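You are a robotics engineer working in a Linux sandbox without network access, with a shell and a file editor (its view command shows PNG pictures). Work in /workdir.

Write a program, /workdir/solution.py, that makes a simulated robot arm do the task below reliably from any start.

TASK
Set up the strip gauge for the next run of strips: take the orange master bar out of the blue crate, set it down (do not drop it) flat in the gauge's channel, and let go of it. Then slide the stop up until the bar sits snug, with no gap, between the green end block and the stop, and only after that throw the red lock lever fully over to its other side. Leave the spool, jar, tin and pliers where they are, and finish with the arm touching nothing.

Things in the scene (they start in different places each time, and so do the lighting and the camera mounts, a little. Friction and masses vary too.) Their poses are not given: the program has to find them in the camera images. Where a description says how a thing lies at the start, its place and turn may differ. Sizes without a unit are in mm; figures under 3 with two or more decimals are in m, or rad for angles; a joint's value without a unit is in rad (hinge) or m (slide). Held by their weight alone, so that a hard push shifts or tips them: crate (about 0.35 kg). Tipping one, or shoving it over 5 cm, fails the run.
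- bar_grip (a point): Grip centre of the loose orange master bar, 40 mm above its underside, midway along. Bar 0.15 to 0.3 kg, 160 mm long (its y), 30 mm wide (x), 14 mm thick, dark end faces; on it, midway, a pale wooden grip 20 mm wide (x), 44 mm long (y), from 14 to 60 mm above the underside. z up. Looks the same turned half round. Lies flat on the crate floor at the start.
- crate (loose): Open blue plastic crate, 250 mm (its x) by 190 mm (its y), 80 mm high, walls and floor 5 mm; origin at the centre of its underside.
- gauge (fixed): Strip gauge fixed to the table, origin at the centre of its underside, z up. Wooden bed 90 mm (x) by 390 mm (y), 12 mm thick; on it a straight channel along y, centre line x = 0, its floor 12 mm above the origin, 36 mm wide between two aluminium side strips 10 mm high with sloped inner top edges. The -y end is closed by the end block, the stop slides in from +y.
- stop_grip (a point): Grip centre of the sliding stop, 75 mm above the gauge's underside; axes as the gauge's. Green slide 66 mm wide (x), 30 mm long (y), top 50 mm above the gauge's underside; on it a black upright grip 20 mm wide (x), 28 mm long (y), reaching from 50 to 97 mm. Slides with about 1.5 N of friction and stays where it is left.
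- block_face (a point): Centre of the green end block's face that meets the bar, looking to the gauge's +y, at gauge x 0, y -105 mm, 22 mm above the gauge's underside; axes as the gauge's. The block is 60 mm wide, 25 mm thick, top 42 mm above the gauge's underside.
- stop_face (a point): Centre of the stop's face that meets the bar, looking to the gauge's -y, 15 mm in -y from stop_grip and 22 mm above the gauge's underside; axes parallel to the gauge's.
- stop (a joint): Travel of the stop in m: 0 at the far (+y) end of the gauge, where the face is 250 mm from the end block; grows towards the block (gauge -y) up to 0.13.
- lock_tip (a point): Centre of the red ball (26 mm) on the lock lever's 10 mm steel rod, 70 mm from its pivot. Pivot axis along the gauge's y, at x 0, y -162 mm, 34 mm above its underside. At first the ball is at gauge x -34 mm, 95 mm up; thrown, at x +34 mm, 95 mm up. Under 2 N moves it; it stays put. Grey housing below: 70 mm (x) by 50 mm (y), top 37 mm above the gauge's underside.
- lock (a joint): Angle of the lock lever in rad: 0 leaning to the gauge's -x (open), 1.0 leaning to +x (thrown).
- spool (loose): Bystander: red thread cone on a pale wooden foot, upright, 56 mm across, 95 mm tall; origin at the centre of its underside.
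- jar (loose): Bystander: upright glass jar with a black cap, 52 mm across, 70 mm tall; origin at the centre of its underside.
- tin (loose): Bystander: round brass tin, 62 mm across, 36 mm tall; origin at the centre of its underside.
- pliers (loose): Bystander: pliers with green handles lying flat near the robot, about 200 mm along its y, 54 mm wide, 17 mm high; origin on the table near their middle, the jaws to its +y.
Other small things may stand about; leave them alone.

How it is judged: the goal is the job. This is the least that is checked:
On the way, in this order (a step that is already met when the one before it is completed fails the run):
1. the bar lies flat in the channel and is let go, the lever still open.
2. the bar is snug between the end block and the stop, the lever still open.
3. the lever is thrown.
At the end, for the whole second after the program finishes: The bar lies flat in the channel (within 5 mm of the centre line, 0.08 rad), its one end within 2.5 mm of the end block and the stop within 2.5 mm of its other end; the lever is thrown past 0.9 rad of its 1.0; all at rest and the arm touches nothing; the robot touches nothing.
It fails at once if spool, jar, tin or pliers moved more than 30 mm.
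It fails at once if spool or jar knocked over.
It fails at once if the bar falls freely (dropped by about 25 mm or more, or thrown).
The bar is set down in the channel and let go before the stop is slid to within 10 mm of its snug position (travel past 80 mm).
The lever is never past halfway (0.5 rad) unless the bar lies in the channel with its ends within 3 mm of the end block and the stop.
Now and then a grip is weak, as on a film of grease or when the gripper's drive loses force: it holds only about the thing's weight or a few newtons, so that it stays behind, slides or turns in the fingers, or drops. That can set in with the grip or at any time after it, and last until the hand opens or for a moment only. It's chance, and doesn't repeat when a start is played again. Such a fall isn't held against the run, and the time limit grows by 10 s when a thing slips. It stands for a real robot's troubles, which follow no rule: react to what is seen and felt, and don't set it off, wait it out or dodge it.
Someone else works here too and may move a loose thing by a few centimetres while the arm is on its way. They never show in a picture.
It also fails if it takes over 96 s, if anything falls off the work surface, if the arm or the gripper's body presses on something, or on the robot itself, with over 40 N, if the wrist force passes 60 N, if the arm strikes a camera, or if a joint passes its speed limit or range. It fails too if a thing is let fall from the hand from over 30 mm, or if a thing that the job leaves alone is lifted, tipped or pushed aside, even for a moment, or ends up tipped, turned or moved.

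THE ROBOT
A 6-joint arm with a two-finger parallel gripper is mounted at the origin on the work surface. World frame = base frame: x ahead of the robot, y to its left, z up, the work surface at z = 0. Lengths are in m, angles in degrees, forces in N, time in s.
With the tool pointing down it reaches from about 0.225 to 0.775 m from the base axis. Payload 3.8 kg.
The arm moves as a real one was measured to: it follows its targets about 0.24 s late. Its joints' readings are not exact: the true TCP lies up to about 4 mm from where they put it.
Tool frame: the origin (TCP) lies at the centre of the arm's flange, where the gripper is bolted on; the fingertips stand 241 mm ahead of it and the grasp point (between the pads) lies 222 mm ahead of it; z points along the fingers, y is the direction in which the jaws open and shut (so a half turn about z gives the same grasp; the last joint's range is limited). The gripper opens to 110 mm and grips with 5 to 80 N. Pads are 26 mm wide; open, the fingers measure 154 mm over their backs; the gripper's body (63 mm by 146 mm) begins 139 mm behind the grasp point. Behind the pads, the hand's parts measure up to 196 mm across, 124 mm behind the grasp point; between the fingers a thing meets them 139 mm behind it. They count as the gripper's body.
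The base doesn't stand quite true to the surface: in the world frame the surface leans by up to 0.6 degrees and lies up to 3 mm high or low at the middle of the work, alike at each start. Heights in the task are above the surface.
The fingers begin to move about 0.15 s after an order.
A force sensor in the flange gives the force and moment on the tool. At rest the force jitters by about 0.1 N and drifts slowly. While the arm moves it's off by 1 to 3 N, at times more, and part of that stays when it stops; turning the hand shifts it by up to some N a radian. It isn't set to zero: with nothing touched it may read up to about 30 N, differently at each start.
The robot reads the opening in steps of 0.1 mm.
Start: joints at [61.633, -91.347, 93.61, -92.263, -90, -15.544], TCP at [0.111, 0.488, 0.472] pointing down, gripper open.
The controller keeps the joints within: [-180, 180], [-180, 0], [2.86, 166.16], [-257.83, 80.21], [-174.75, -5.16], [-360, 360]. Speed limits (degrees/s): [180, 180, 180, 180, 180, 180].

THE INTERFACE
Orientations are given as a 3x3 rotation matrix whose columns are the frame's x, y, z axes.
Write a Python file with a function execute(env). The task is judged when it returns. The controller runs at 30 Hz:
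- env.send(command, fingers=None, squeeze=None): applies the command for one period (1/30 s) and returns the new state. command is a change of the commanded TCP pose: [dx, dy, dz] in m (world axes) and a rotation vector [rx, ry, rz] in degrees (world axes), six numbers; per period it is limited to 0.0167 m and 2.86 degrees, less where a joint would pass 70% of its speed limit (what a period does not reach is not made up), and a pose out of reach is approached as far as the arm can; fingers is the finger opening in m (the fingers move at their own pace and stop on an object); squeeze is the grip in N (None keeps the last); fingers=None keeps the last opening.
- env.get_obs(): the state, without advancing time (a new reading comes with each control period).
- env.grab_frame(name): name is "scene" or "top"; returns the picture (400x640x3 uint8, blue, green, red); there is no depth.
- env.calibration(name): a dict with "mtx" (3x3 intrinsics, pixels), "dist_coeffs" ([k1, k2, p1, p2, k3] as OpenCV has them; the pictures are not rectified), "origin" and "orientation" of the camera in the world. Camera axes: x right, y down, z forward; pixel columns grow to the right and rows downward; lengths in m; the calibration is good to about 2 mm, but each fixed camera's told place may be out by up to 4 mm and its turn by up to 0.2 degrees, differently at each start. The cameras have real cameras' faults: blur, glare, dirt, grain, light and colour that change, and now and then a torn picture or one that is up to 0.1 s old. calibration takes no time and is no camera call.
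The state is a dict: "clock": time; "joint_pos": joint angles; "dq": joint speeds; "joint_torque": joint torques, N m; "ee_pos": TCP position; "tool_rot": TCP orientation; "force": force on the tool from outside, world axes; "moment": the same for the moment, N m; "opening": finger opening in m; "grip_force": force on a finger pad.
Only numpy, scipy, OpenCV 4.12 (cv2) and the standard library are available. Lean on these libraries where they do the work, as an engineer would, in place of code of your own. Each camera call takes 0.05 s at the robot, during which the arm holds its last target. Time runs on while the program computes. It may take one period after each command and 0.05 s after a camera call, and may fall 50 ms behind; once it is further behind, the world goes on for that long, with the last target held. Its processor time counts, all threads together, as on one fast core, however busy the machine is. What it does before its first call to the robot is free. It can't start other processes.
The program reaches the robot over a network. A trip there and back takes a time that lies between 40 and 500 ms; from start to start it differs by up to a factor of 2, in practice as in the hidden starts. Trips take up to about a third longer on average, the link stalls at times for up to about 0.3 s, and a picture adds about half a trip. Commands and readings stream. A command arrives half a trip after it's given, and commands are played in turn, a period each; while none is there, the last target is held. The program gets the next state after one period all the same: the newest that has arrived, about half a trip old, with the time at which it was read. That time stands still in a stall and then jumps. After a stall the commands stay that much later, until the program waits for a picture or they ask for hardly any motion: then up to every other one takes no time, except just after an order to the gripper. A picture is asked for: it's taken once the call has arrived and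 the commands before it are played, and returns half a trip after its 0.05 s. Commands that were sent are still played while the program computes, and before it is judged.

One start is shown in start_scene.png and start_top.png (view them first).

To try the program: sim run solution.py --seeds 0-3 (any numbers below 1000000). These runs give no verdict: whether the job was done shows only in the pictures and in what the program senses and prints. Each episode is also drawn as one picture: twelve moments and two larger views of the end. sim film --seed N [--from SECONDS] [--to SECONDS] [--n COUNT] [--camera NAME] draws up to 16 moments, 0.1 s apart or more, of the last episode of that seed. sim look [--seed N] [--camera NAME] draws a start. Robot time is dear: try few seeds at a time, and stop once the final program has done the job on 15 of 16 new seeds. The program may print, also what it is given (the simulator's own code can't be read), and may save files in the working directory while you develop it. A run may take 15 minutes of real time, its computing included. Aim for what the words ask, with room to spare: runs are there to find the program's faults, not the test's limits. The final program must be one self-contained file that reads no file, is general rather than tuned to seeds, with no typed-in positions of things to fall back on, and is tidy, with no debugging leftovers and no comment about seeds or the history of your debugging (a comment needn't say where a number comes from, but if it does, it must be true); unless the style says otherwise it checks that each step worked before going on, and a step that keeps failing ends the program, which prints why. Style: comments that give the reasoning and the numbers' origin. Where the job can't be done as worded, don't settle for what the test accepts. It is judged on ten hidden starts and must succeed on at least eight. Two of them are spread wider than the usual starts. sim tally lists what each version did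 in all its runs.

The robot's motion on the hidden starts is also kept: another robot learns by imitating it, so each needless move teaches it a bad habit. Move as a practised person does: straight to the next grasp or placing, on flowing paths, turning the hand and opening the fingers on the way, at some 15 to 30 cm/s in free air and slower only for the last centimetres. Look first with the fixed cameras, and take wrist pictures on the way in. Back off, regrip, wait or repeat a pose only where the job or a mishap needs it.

View /workdir/start_scene.png

View /workdir/start_top.png

```bash
cd /workdir; ls -la; sim --help; sim run --help; sim look --help; sim film --help; nproc; python3 -V
```

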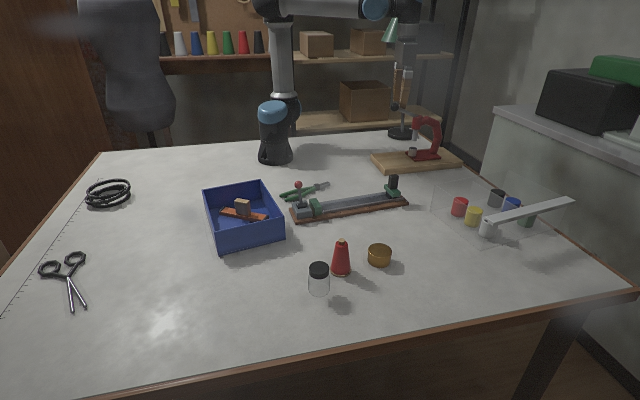

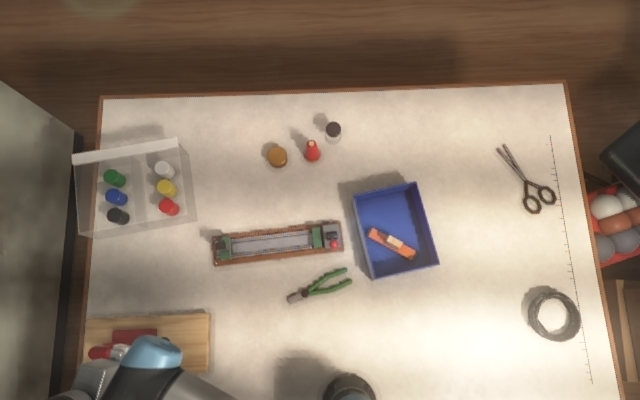

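```text
total 620
drwxr-xr-x  3 agent agent   4096 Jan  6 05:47 .
drwxr-xr-x 23 root  root    4096 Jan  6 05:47 ..
drwxr-xr-x  2 agent agent   4096 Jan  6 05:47 pics
-rw-r--r--  1 agent agent 338076 Jan  1  1970 start_scene.png
-rw-r--r--  1 agent agent 281116 Jan  1  1970 start_top.png
usage: sim [-h] {run,look,film,tally} ...

positional arguments:
  {run,look,film,tally}

options:
  -h, --help            show this help message and exit
usage: sim run [-h] [--seeds SEEDS] [--film] program

positional arguments:
  program

options:
  -h, --help     show this help message and exit
  --seeds SEEDS
  --film
usage: sim look [-h] [--seed SEED] [--camera CAMERA]

options:
  -h, --help       show this help message and exit
  --seed SEED
  --camera CAMERA
usage: sim film [-h] [--seed SEED] [--from START] [--to STOP] [--n N]
                [--camera CAMERA]

options:
  -h, --help       show this help message and exit
  --seed SEED
  --from START
  --to STOP
  --n N
  --camera CAMERA
4
Python 3.13.15
```

```bash
cd /workdir; mkdir -p data; cat > cap.py <<'E'
import numpy as np, pickle, os, time
def execute(env):
    d={'cal':{n:env.calibration(n) for n in('scene','top')},'obs':env.get_obs(),'fr':{'scene':[],'top':[]}}
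    for i in range(3):
        for n in('top','scene'):
            d['fr'][n].append(env.grab_frame(n))
            print(n,env.get_obs()['clock'])
    k=len(os.listdir('data'))
    pickle.dump(d,open('data/c%03d.pkl'%k,'wb'))
    if k==0: print(d['cal'],d['obs'])
E
sim run cap.py --seeds 0-1; ls data pics; sim look --seed 2; sim tally
```

```text
seed 0: ran (3.09 s)
  peaks (forces smoothed over 0.04 s; joint_speed as a share of its limit): {'wrist_N': 0.02, 'joint_speed': 0.0}
  printed:
    top 0.2167
    scene 0.5167
    top 0.825
    scene 1.1167
    top 1.4167
    scene 1.7083
seed 1: ran (3.42 s)
  peaks (forces smoothed over 0.04 s; joint_speed as a share of its limit): {'wrist_N': 0.02, 'joint_speed': 0.0}
  printed:
    top 0.2583
    scene 0.6083
    top 0.9583
    scene 1.3083
    top 1.6667
    scene 2.0167
    {'scene': {'mtx': array([[343.75555556,   0.        , 319.5       ],
           [  0.        , 343.75555556, 199.5       ],
           [  0.        ,   0.        ,   1.        ]]), 'dist_coeffs': array([-0.,  0.,  0.,  0.,  0.]), 'origin': array([ 1.36220878, -0.13421202,  0.60386041]), 'orientation': array([[ 0.22895211,  0.50676697, -0.83112464],
           [ 0.97338415, -0.11023055,  0.20092913],
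           [ 0.01020892, -0.8550067 , -0.51851645]])}, 'top': {'mtx': array([[405.6,   0. , 321.8],
           [  0. , 405.6, 213.4],
           [  0. ,   0. ,   1. ]]), 'dist_coeffs': array([0.028, 0.   , 0.   , 0.   , 0.   ]), 'origin': array([0.25056584, 0.05905605, 1.22006174]), 'orientation': array([[-3.90637435e-02, -9.71606487e-01,  2.33355646e-01],
           [-9.99189556e-01,  4.02507749e-02,  3.24952550e-04],
           [-9.70847159e-03, -2.33153830e-01, -9.72391401e-01]])}} {'clock': 0.0, 'joint_pos': array([ 61.63329921, -91.34574455,  93.60984457, -92.26431048,
           -89.99952291, -15.54342825]), 'dq': array([-0.06056627,  0.04079955, -0.1775803 ,  0.01399873,  0.24898425,
            0.20585902]), 'joint_torque': array([ 1.97000834e-01, -2.35998589e+01, -2.45592682e+01, -2.82353204e+00,
            2.39275750e-02,  9.34948816e-03]), 'ee_pos': array([0.1109574 , 0.48753677, 0.4723969 ]), 'tool_rot': array([[-2.21944568e-01, -9.75059285e-01, -5.58176663e-06],
           [-9.75059285e-01,  2.21944568e-01,  7.18831206e-06],
           [-5.77018764e-06,  7.03796019e-06, -1.00000000e+00]]), 'force': array([ 0.88394647, -6.05842903, -2.69330287]), 'moment': array([ 0.0121676 , -0.02374114,  0.06453047]), 'grip_force': 0.0, 'opening': 0.11044799999999999}
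2 run
data:
c000.pkl
c001.pkl

pics:
picture: /workdir/pics/look_1.png
version 1, cap.py: 2 runs, on seeds 0-1; peak wrist force 0 N, highest fall 0 mm, largest shift of a thing to be left alone 0 mm
The program as it stands hasn't run.
```

```bash
cd /workdir; cat > cap.py <<'E'
import numpy as np, pickle, os, time
def execute(env):
    d={'cal':{n:env.calibration(n) for n in('scene','top')},'obs':env.get_obs(),'fr':{'scene':[],'top':[]}}
    for i in range(2):
        for n in('top','scene'):
            d['fr'][n].append(env.grab_frame(n))
    k='%.4f'%d['cal']['top']['origin'][0]
    pickle.dump(d,open('data/c%s.pkl'%k,'wb'))
    print(k,d['cal']['top']['origin'],d['cal']['scene']['origin'],d['cal']['scene']['dist_coeffs'],env.get_obs()['clock'])
E
sim run cap.py --seeds 2-11 | grep -v peaks; python3 -c "
import pickle,cv2,glob,numpy as np
fs=sorted(glob.glob('data/*.pkl'));print(fs)
for n in('top','scene'):
  im=[pickle.load(open(f,'rb'))['fr'][n][0] for f in fs]
  cv2.imwrite('m_%s.png'%n,np.vstack([np.hstack(im[i:i+3]) for i in range(0,12,3)]))
"
```

View /workdir/m_top.png

View /workdir/m_scene.png

```text
seed 2: ran (2.49 s)
  printed:
    0.2602 [0.26022199 0.07696495 1.2232151 ] [ 1.38007415 -0.10769097  0.62821121] [-0.  0.  0.  0.  0.] 1.1083
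seed 3: ran (2.93 s)
  printed:
    0.2735 [0.27347566 0.06004093 1.22461676] [ 1.37864004 -0.12358442  0.62931751] [-0.  0.  0.  0.  0.] 1.5083
seed 4: ran (2.9 s)
  printed:
    0.2512 [0.25118446 0.0462396  1.22431698] [ 1.37643834 -0.09789342  0.62725516] [-0.  0.  0.  0.  0.] 1.4833
seed 5: ran (2.87 s)
  printed:
    0.2595 [0.2595359  0.07155984 1.2114788 ] [ 1.36550926 -0.12570452  0.6270548 ] [-0.  0.  0.  0.  0.] 1.4583
seed 6: ran (2.38 s)
  printed:
    0.2876 [0.28758012 0.04506181 1.21261245] [ 1.36128458 -0.11972396  0.63315295] [-0.  0.  0.  0.  0.] 1.0083
seed 7: ran (3.0 s)
  printed:
    0.2480 [0.2479708  0.05070118 1.20353547] [ 1.35507337 -0.13104531  0.60249908] [-0.  0.  0.  0.  0.] 1.575
seed 8: ran (2.39 s)
  printed:
    0.2816 [0.28156097 0.06913217 1.21446844] [ 1.39244578 -0.11419219  0.6025105 ] [-0.  0.  0.  0.  0.] 1.0167
seed 9: ran (2.77 s)
  printed:
    0.2586 [0.2586032  0.05789351 1.22381837] [ 1.36898465 -0.10628134  0.61405485] [-0.  0.  0.  0.  0.] 1.3583
seed 10: ran (2.79 s)
  printed:
    0.2861 [0.28611846 0.05117504 1.23015879] [ 1.36332879 -0.10914097  0.62499976] [-0.  0.  0.  0.  0.] 1.375
seed 11: ran (2.54 s)
  printed:
    0.2575 [0.25751713 0.05159766 1.22983531] [ 1.35523418 -0.09635187  0.62686833] [-0.  0.  0.  0.  0.] 1.1583
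10 run
['data/c0.2480.pkl', 'data/c0.2512.pkl', 'data/c0.2575.pkl', 'data/c0.2586.pkl', 'data/c0.2595.pkl', 'data/c0.2602.pkl', 'data/c0.2735.pkl', 'data/c0.2816.pkl', 'data/c0.2861.pkl', 'data/c0.2876.pkl', 'data/c000.pkl', 'data/c001.pkl']
```

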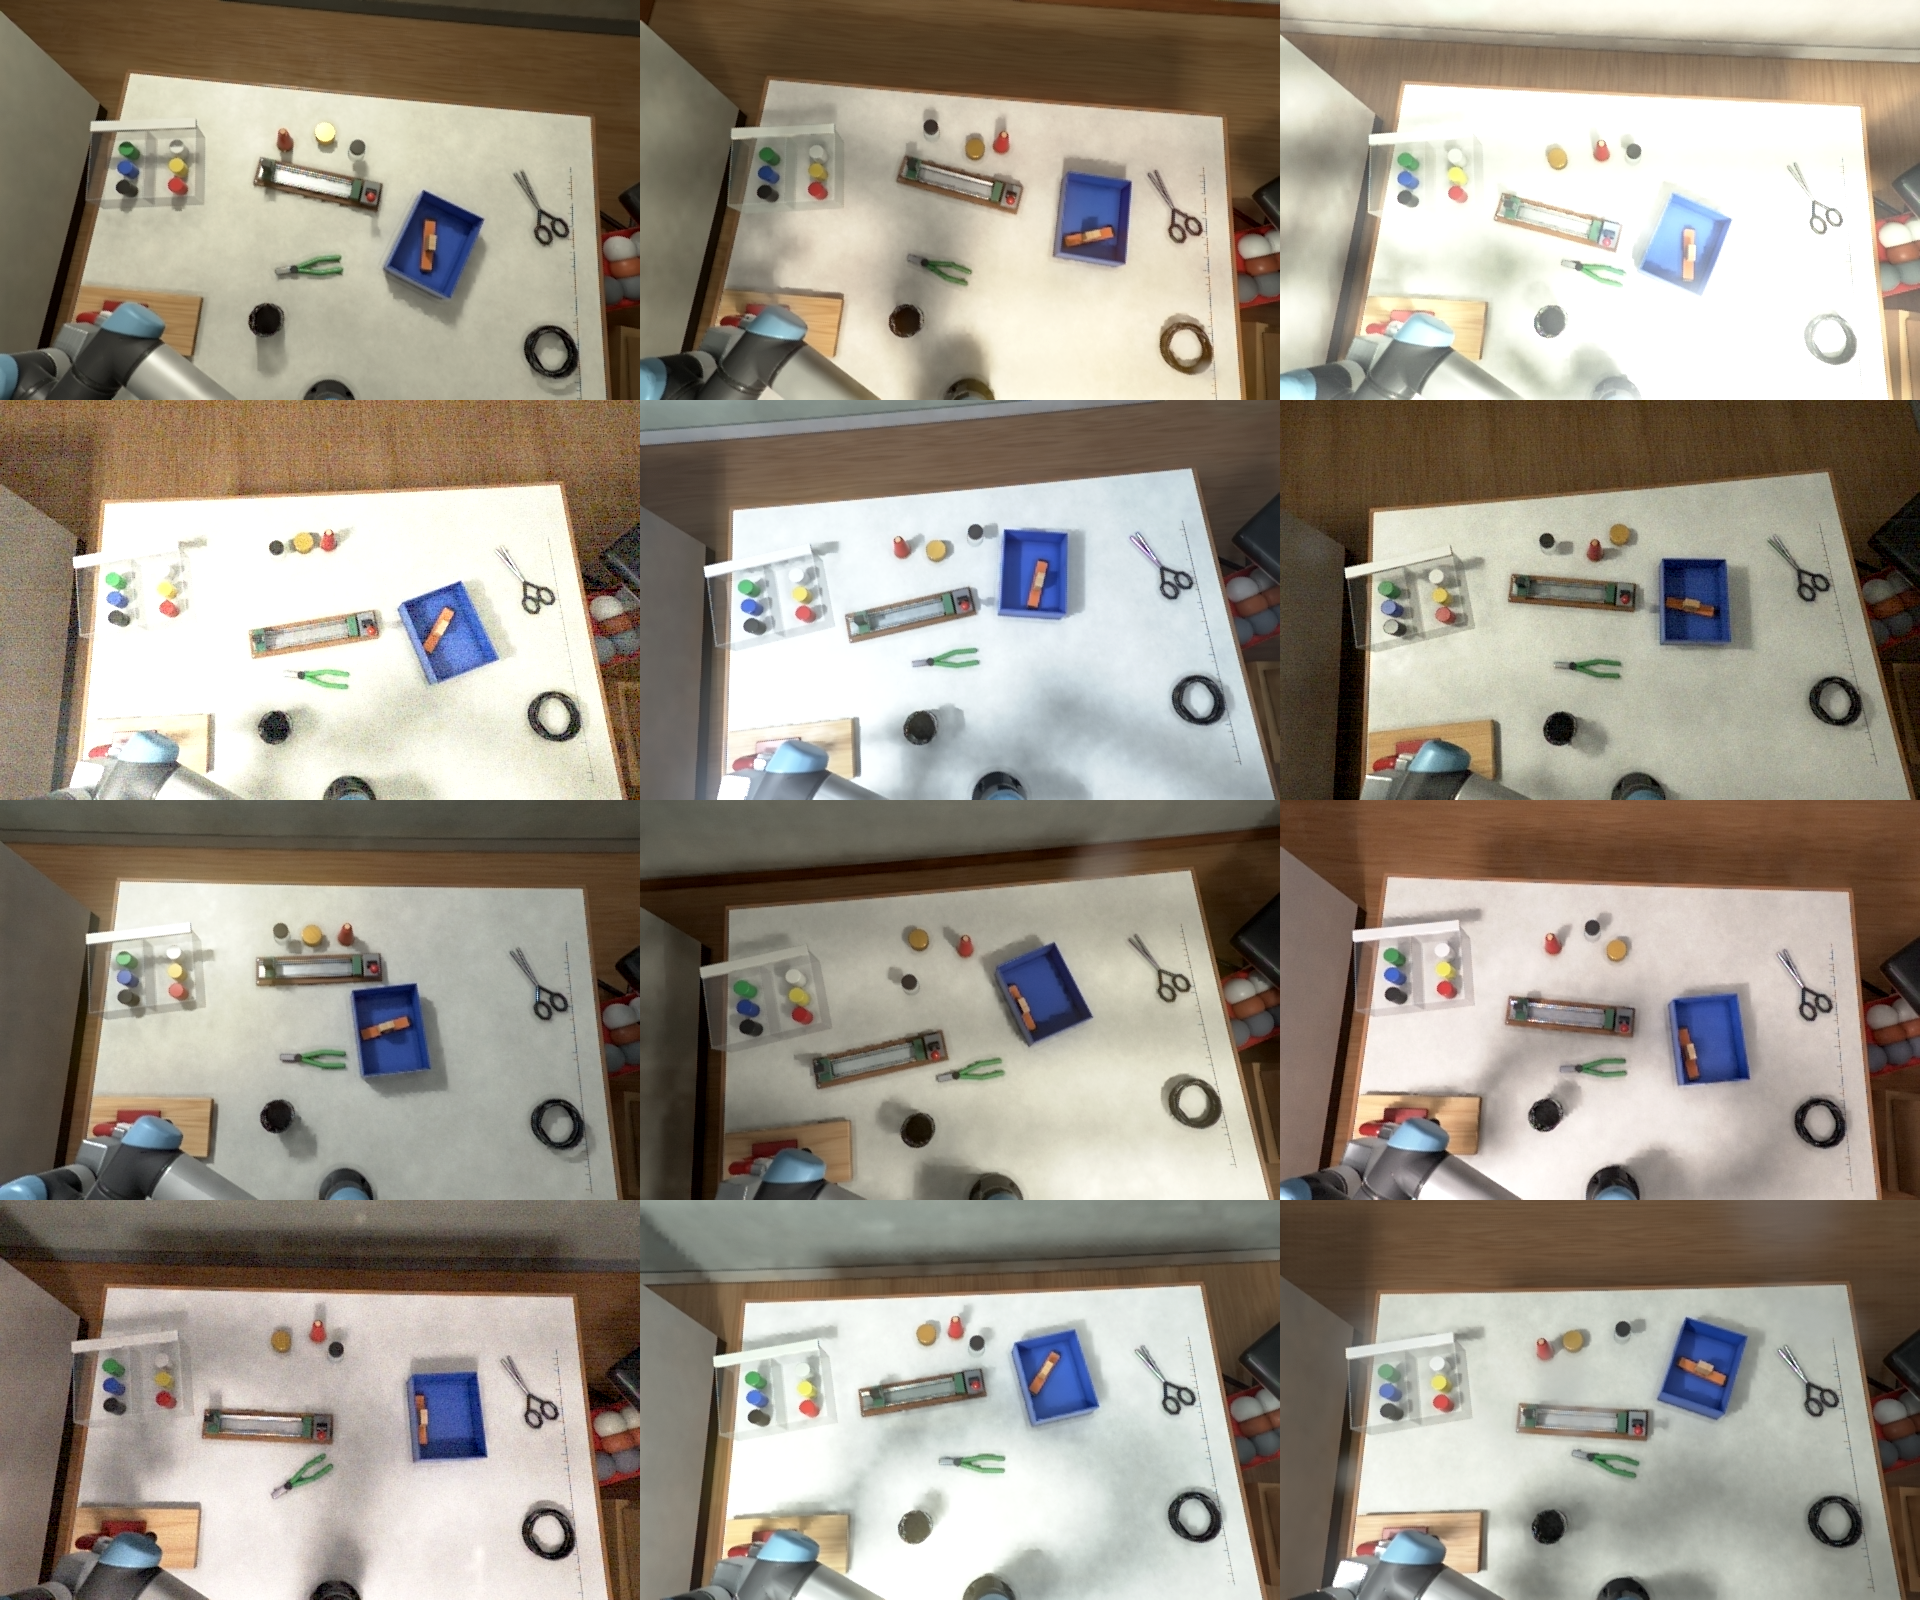

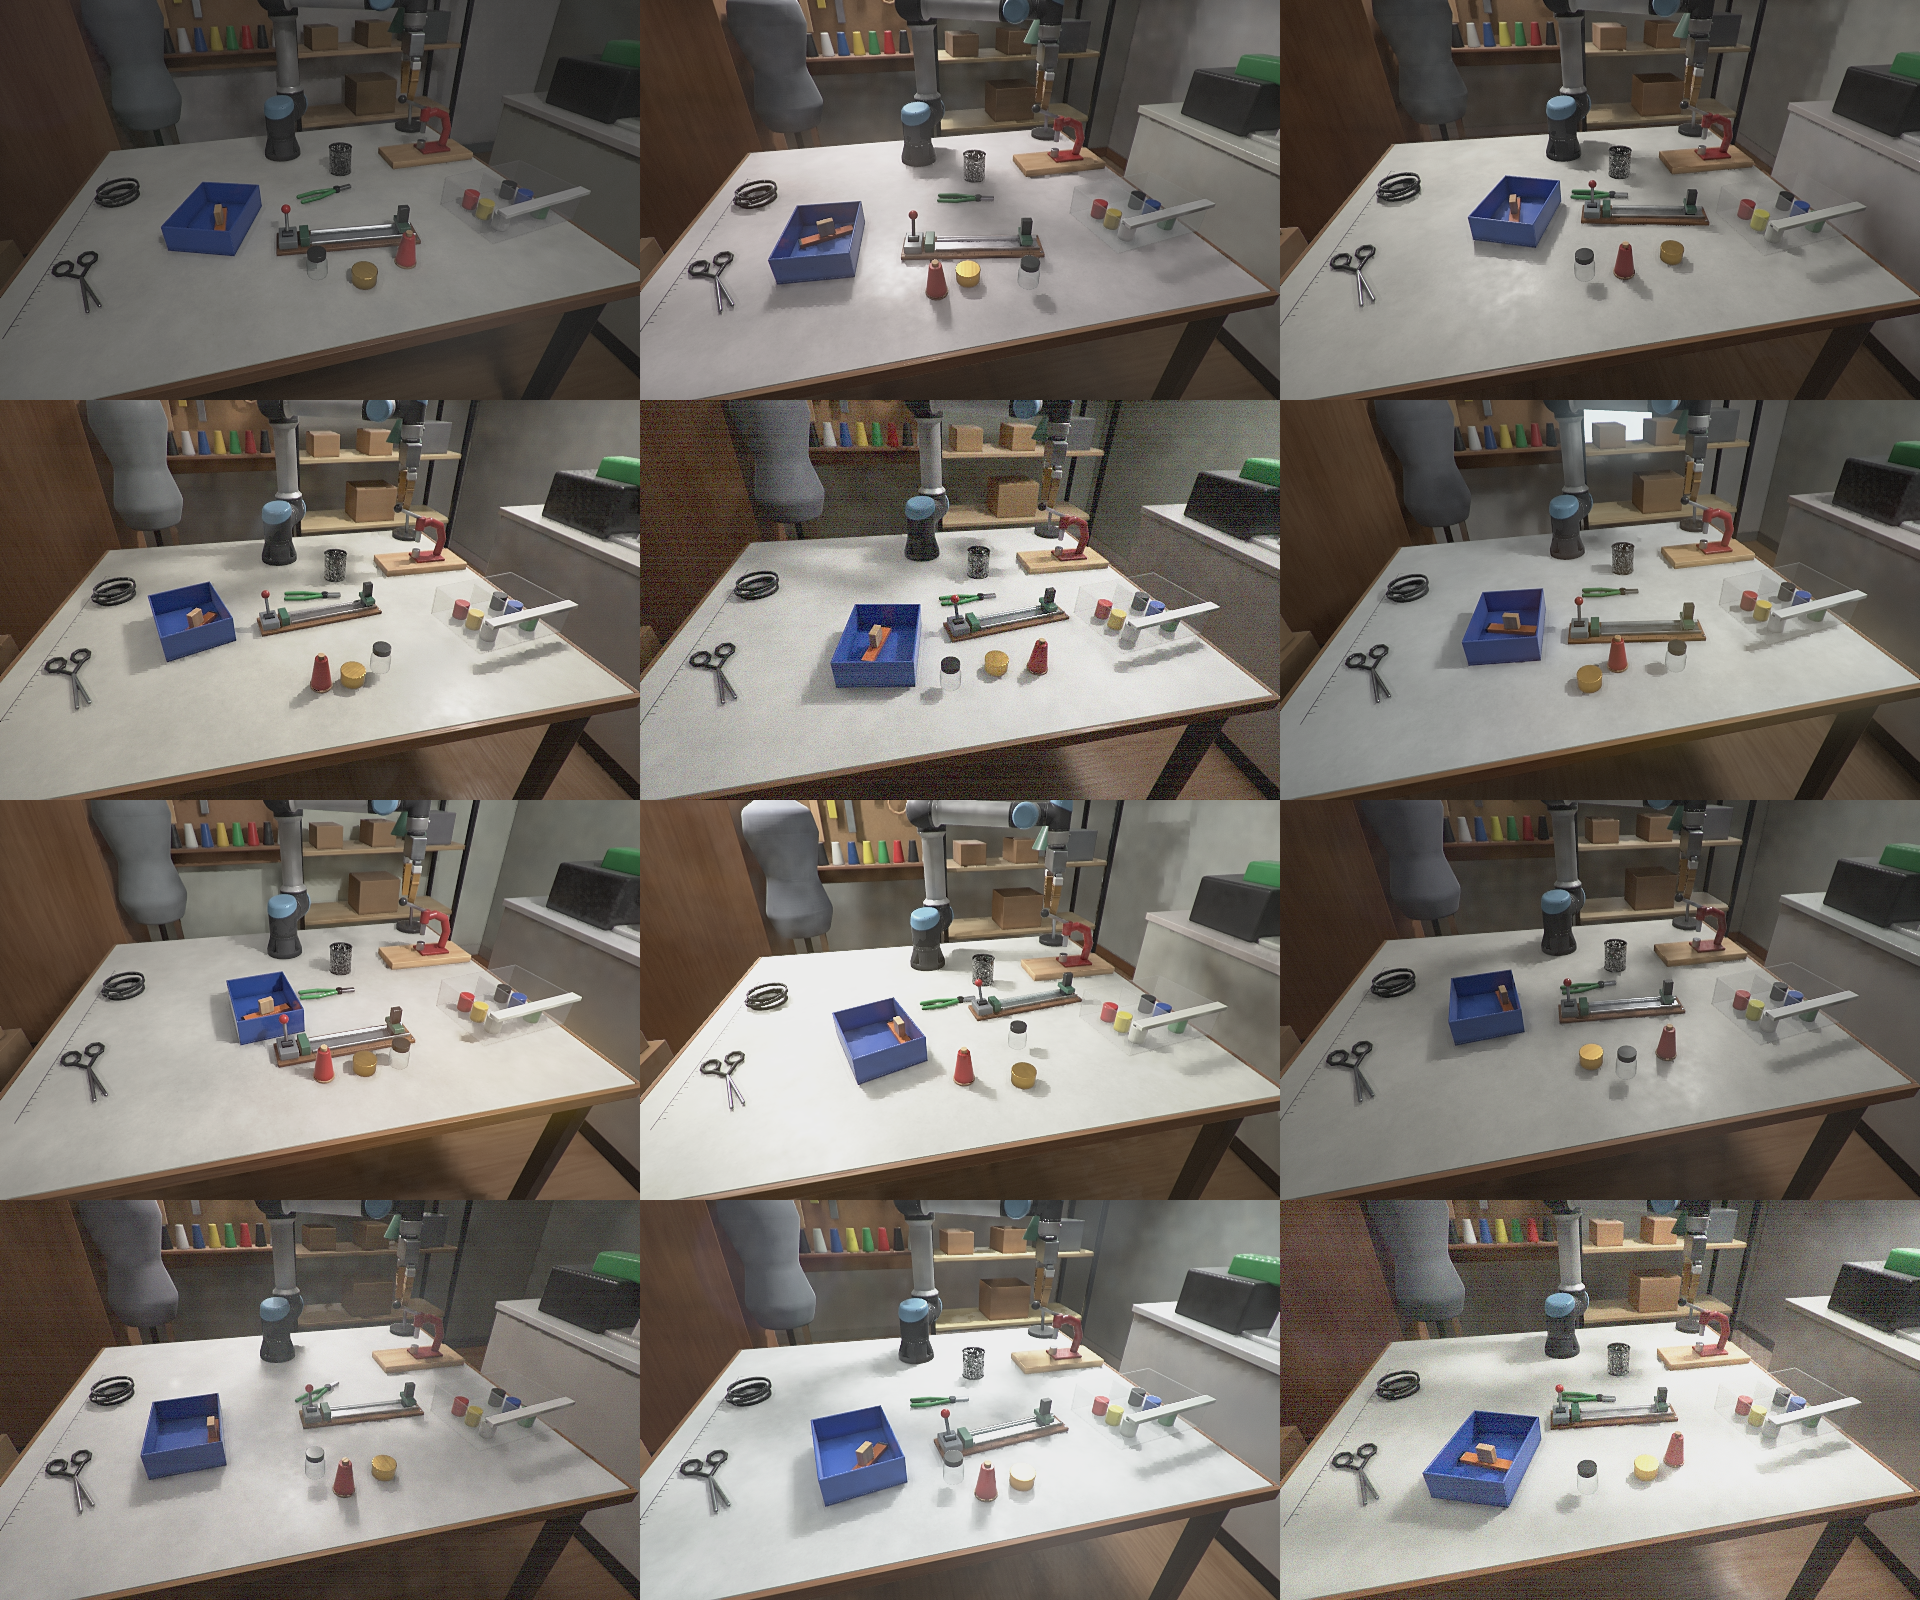

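```bash
cd /workdir; cat > z.py <<'E'
import pickle,cv2,glob,numpy as np
fs=sorted(glob.glob('data/*.pkl'))
D=[pickle.load(open(f,'rb')) for f in fs]
def crop(i,n,x,y,w,h,s):
    im=np.mean(D[i]['fr'][n],0).astype(np.uint8)
    return cv2.resize(im[y:y+h,x:x+w],None,fx=s,fy=s,interpolation=cv2.INTER_CUBIC)
cv2.imwrite('a.png',np.vstack([crop(8,'top',210,170,270,125,7),crop(8,'scene',155,155,270,100,7)]))
cv2.imwrite('b.png',np.vstack([crop(7,'top',165,135,300,160,6),crop(7,'scene',180,160,300,130,6)]))
cv2.imwrite('c.png',np.hstack([crop(3,'scene',360,0,100,160,7),crop(1,'scene',360,0,100,160,7)]))
E
python3 z.py
```

View /workdir/a.png

View /workdir/b.png

View /workdir/c.png

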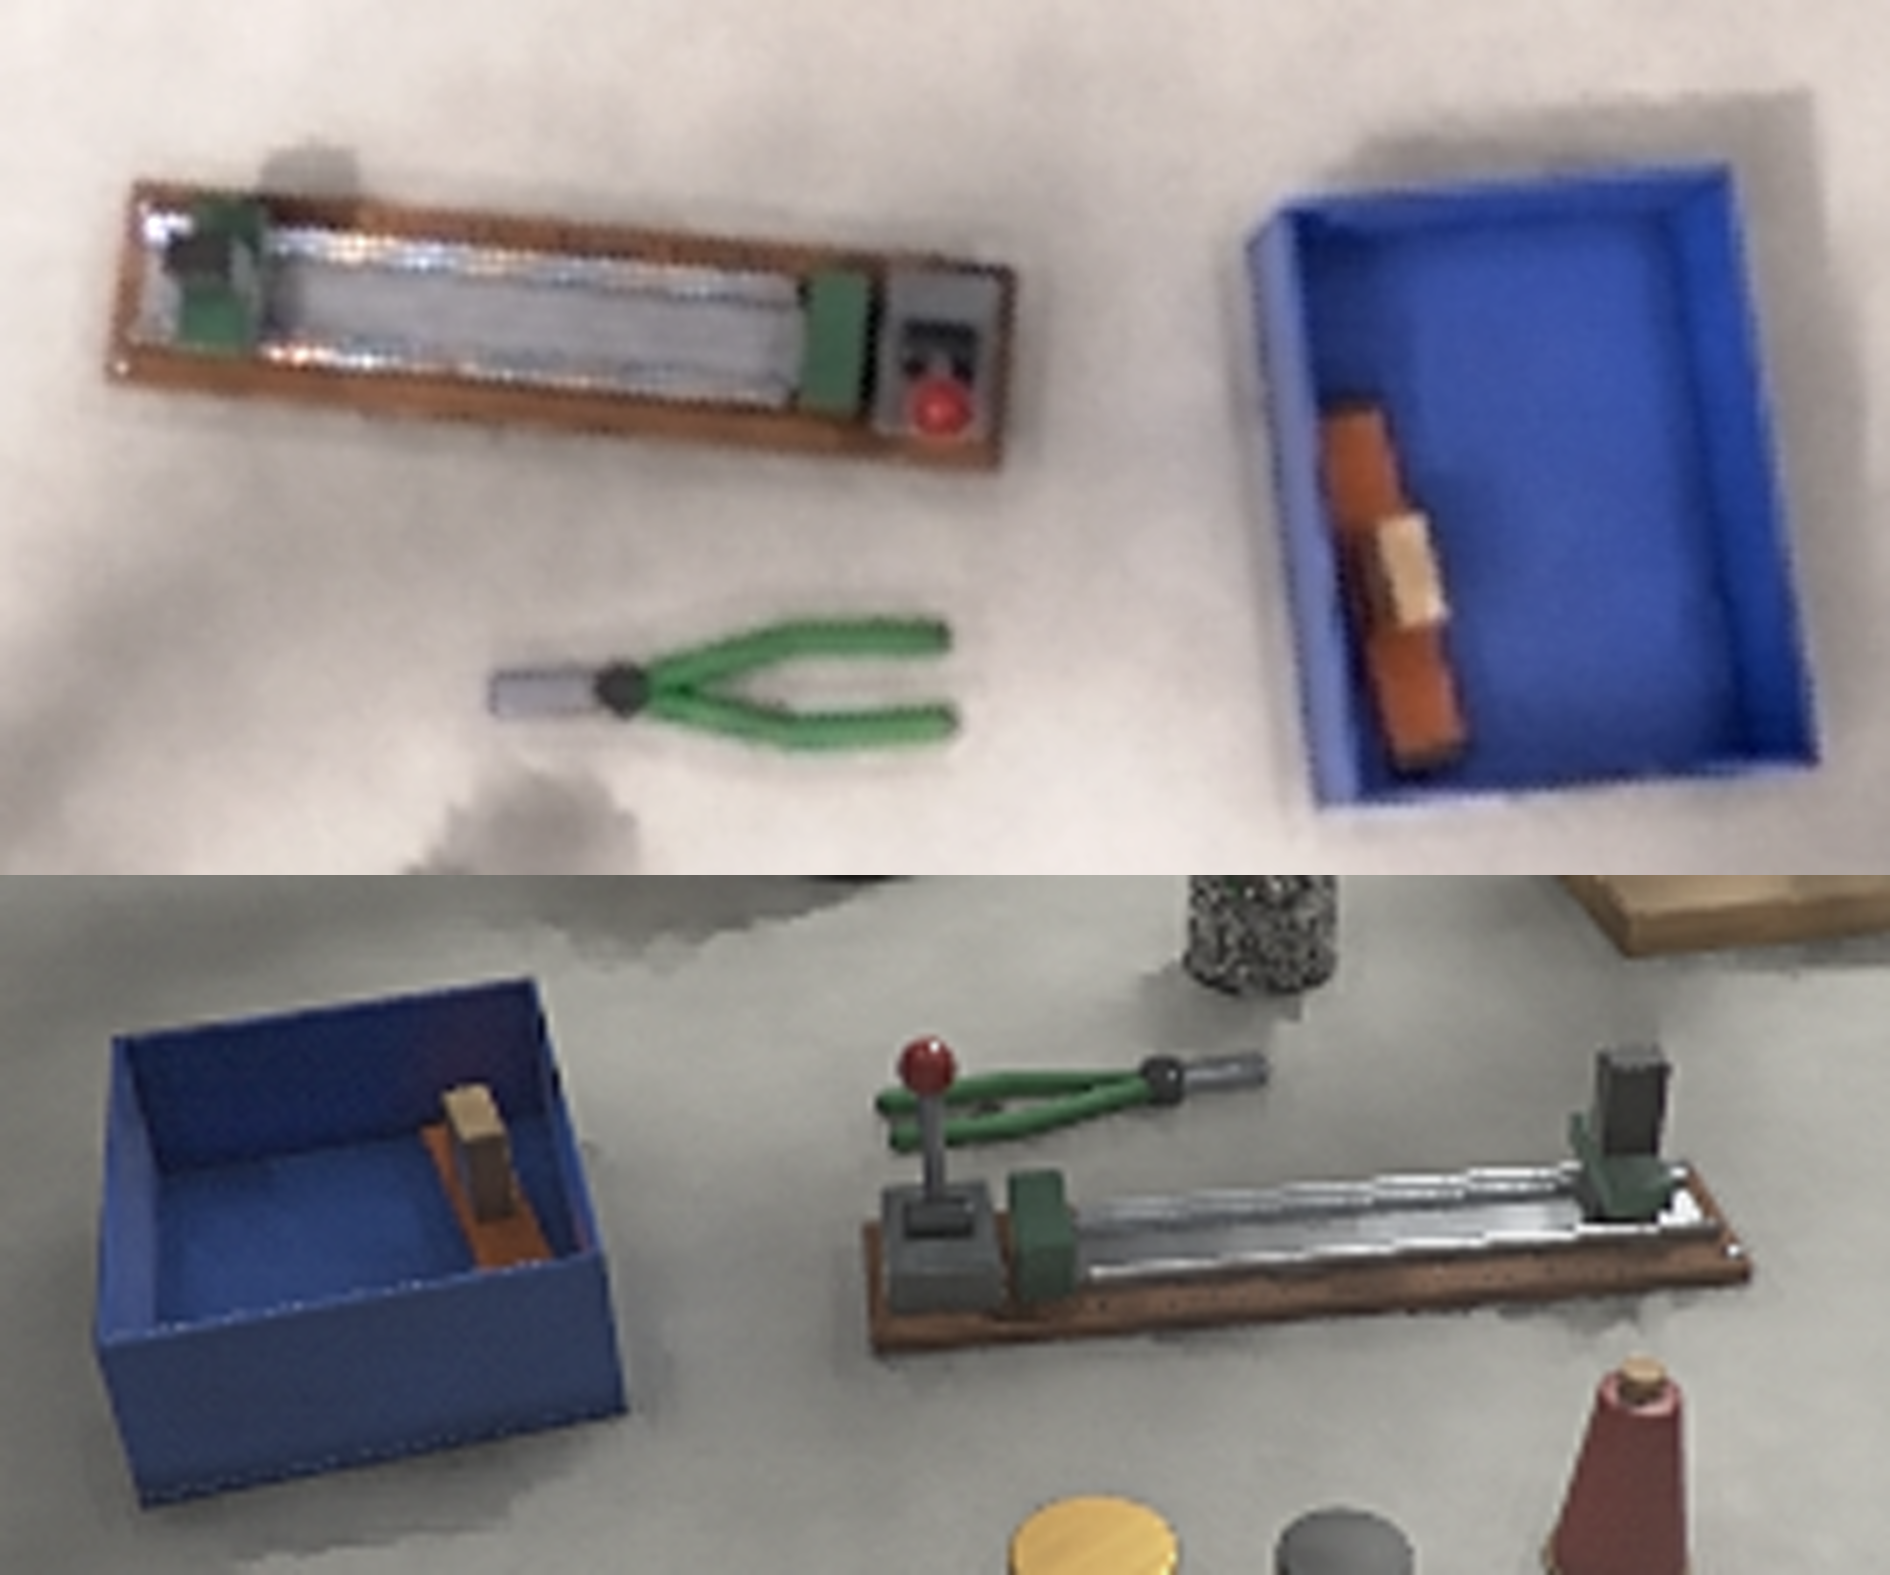

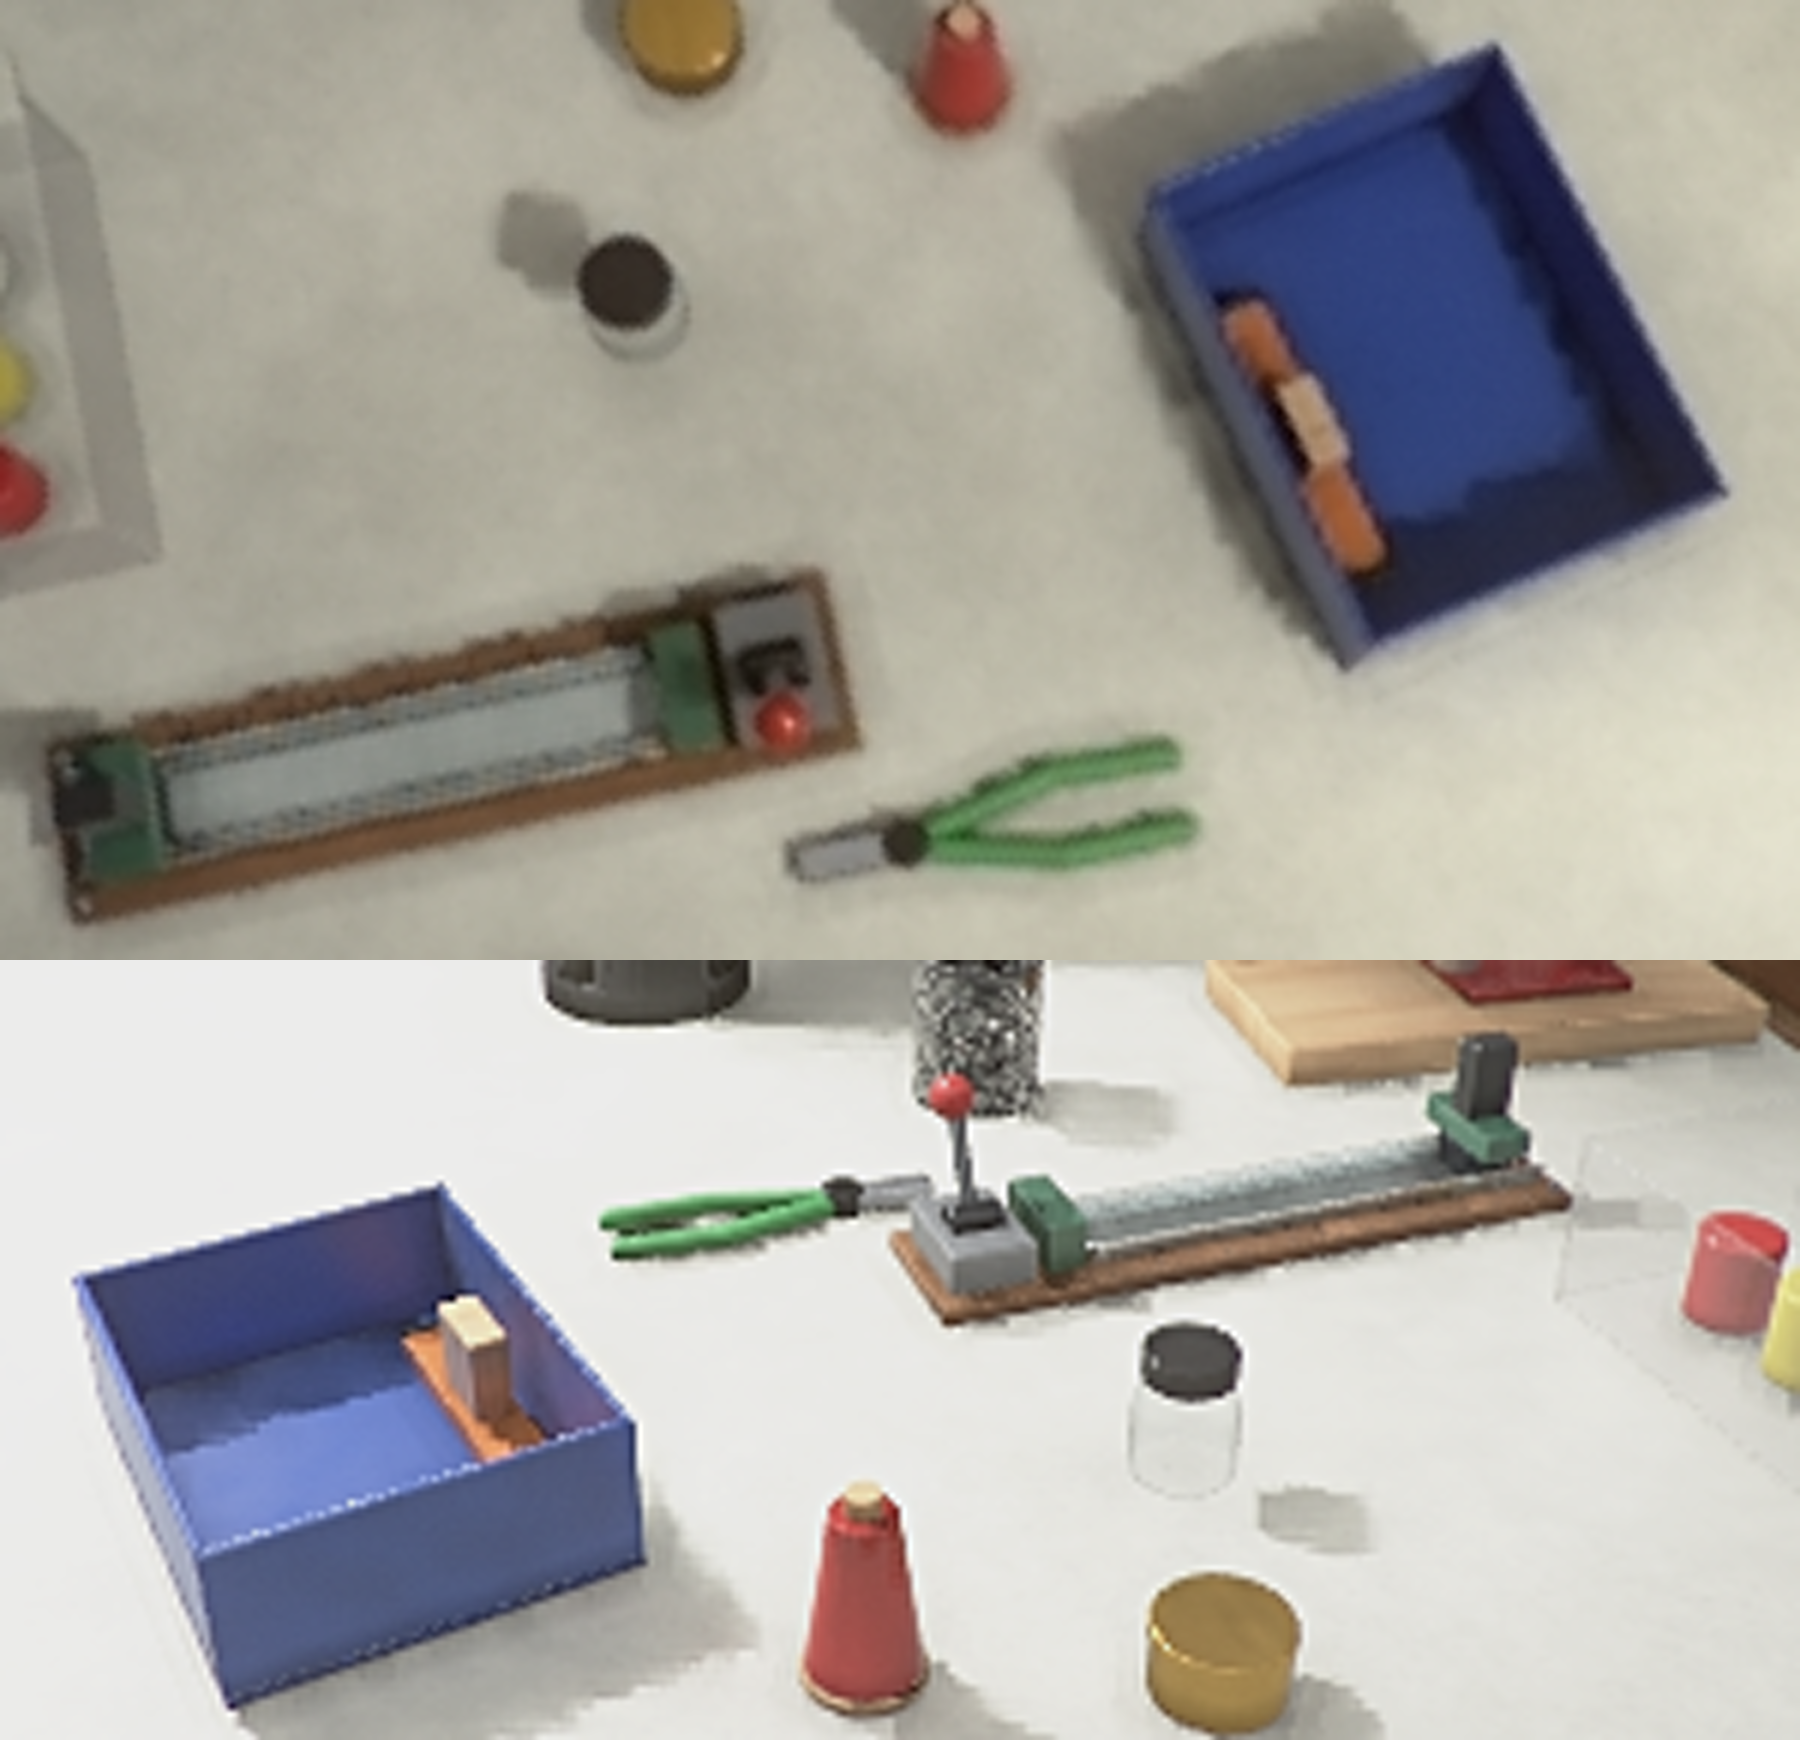

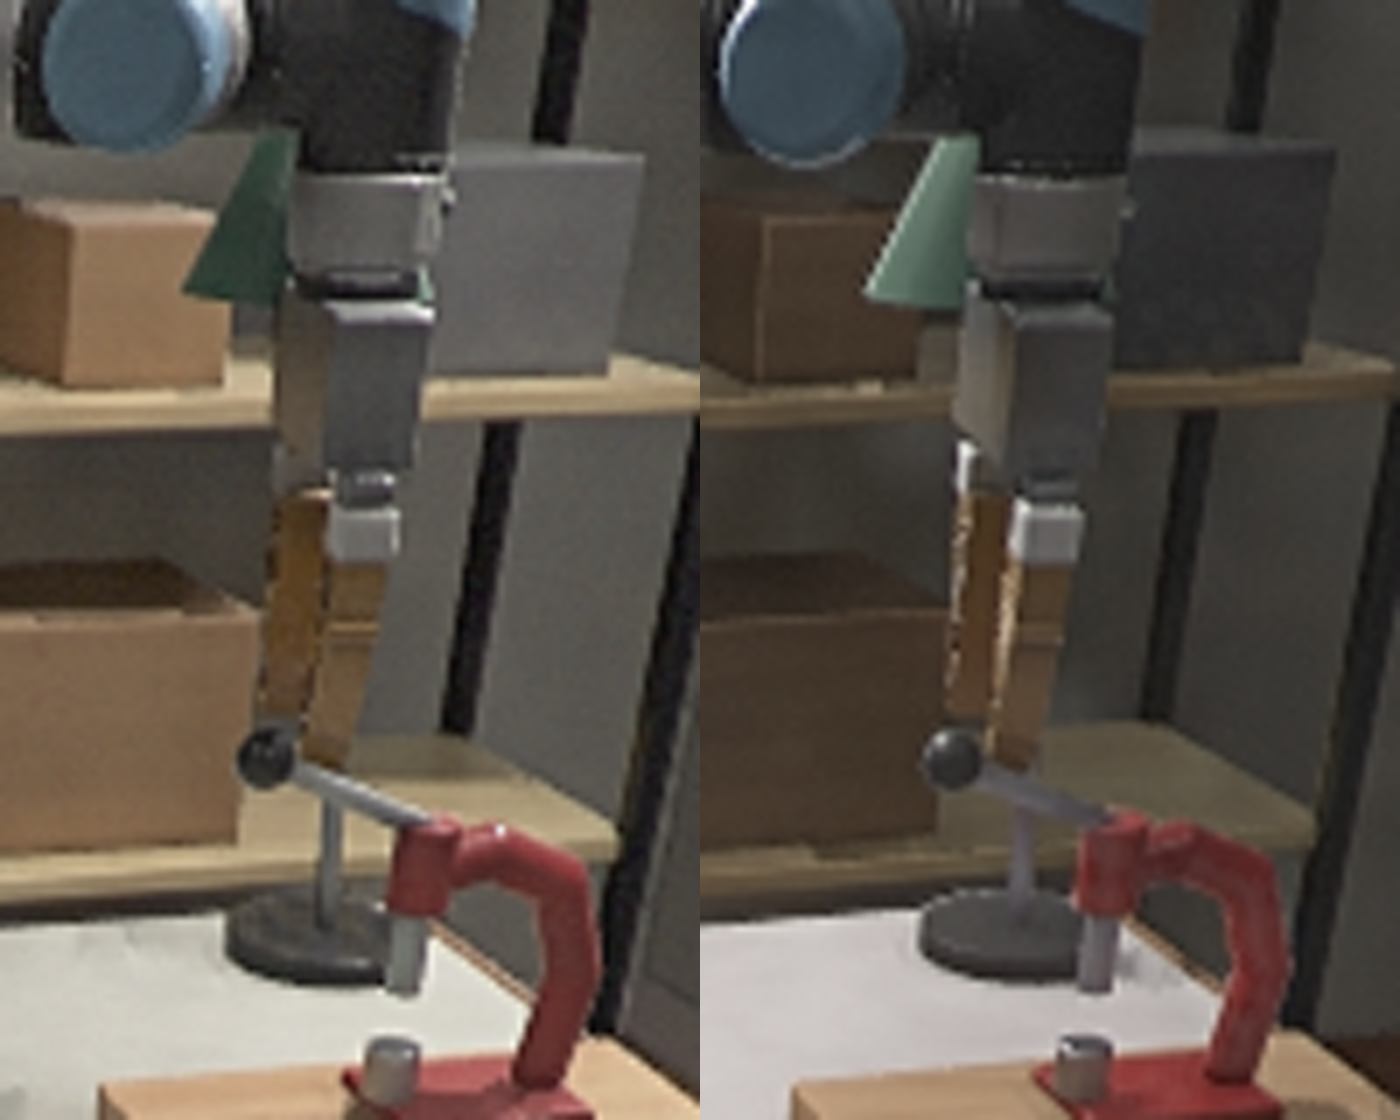

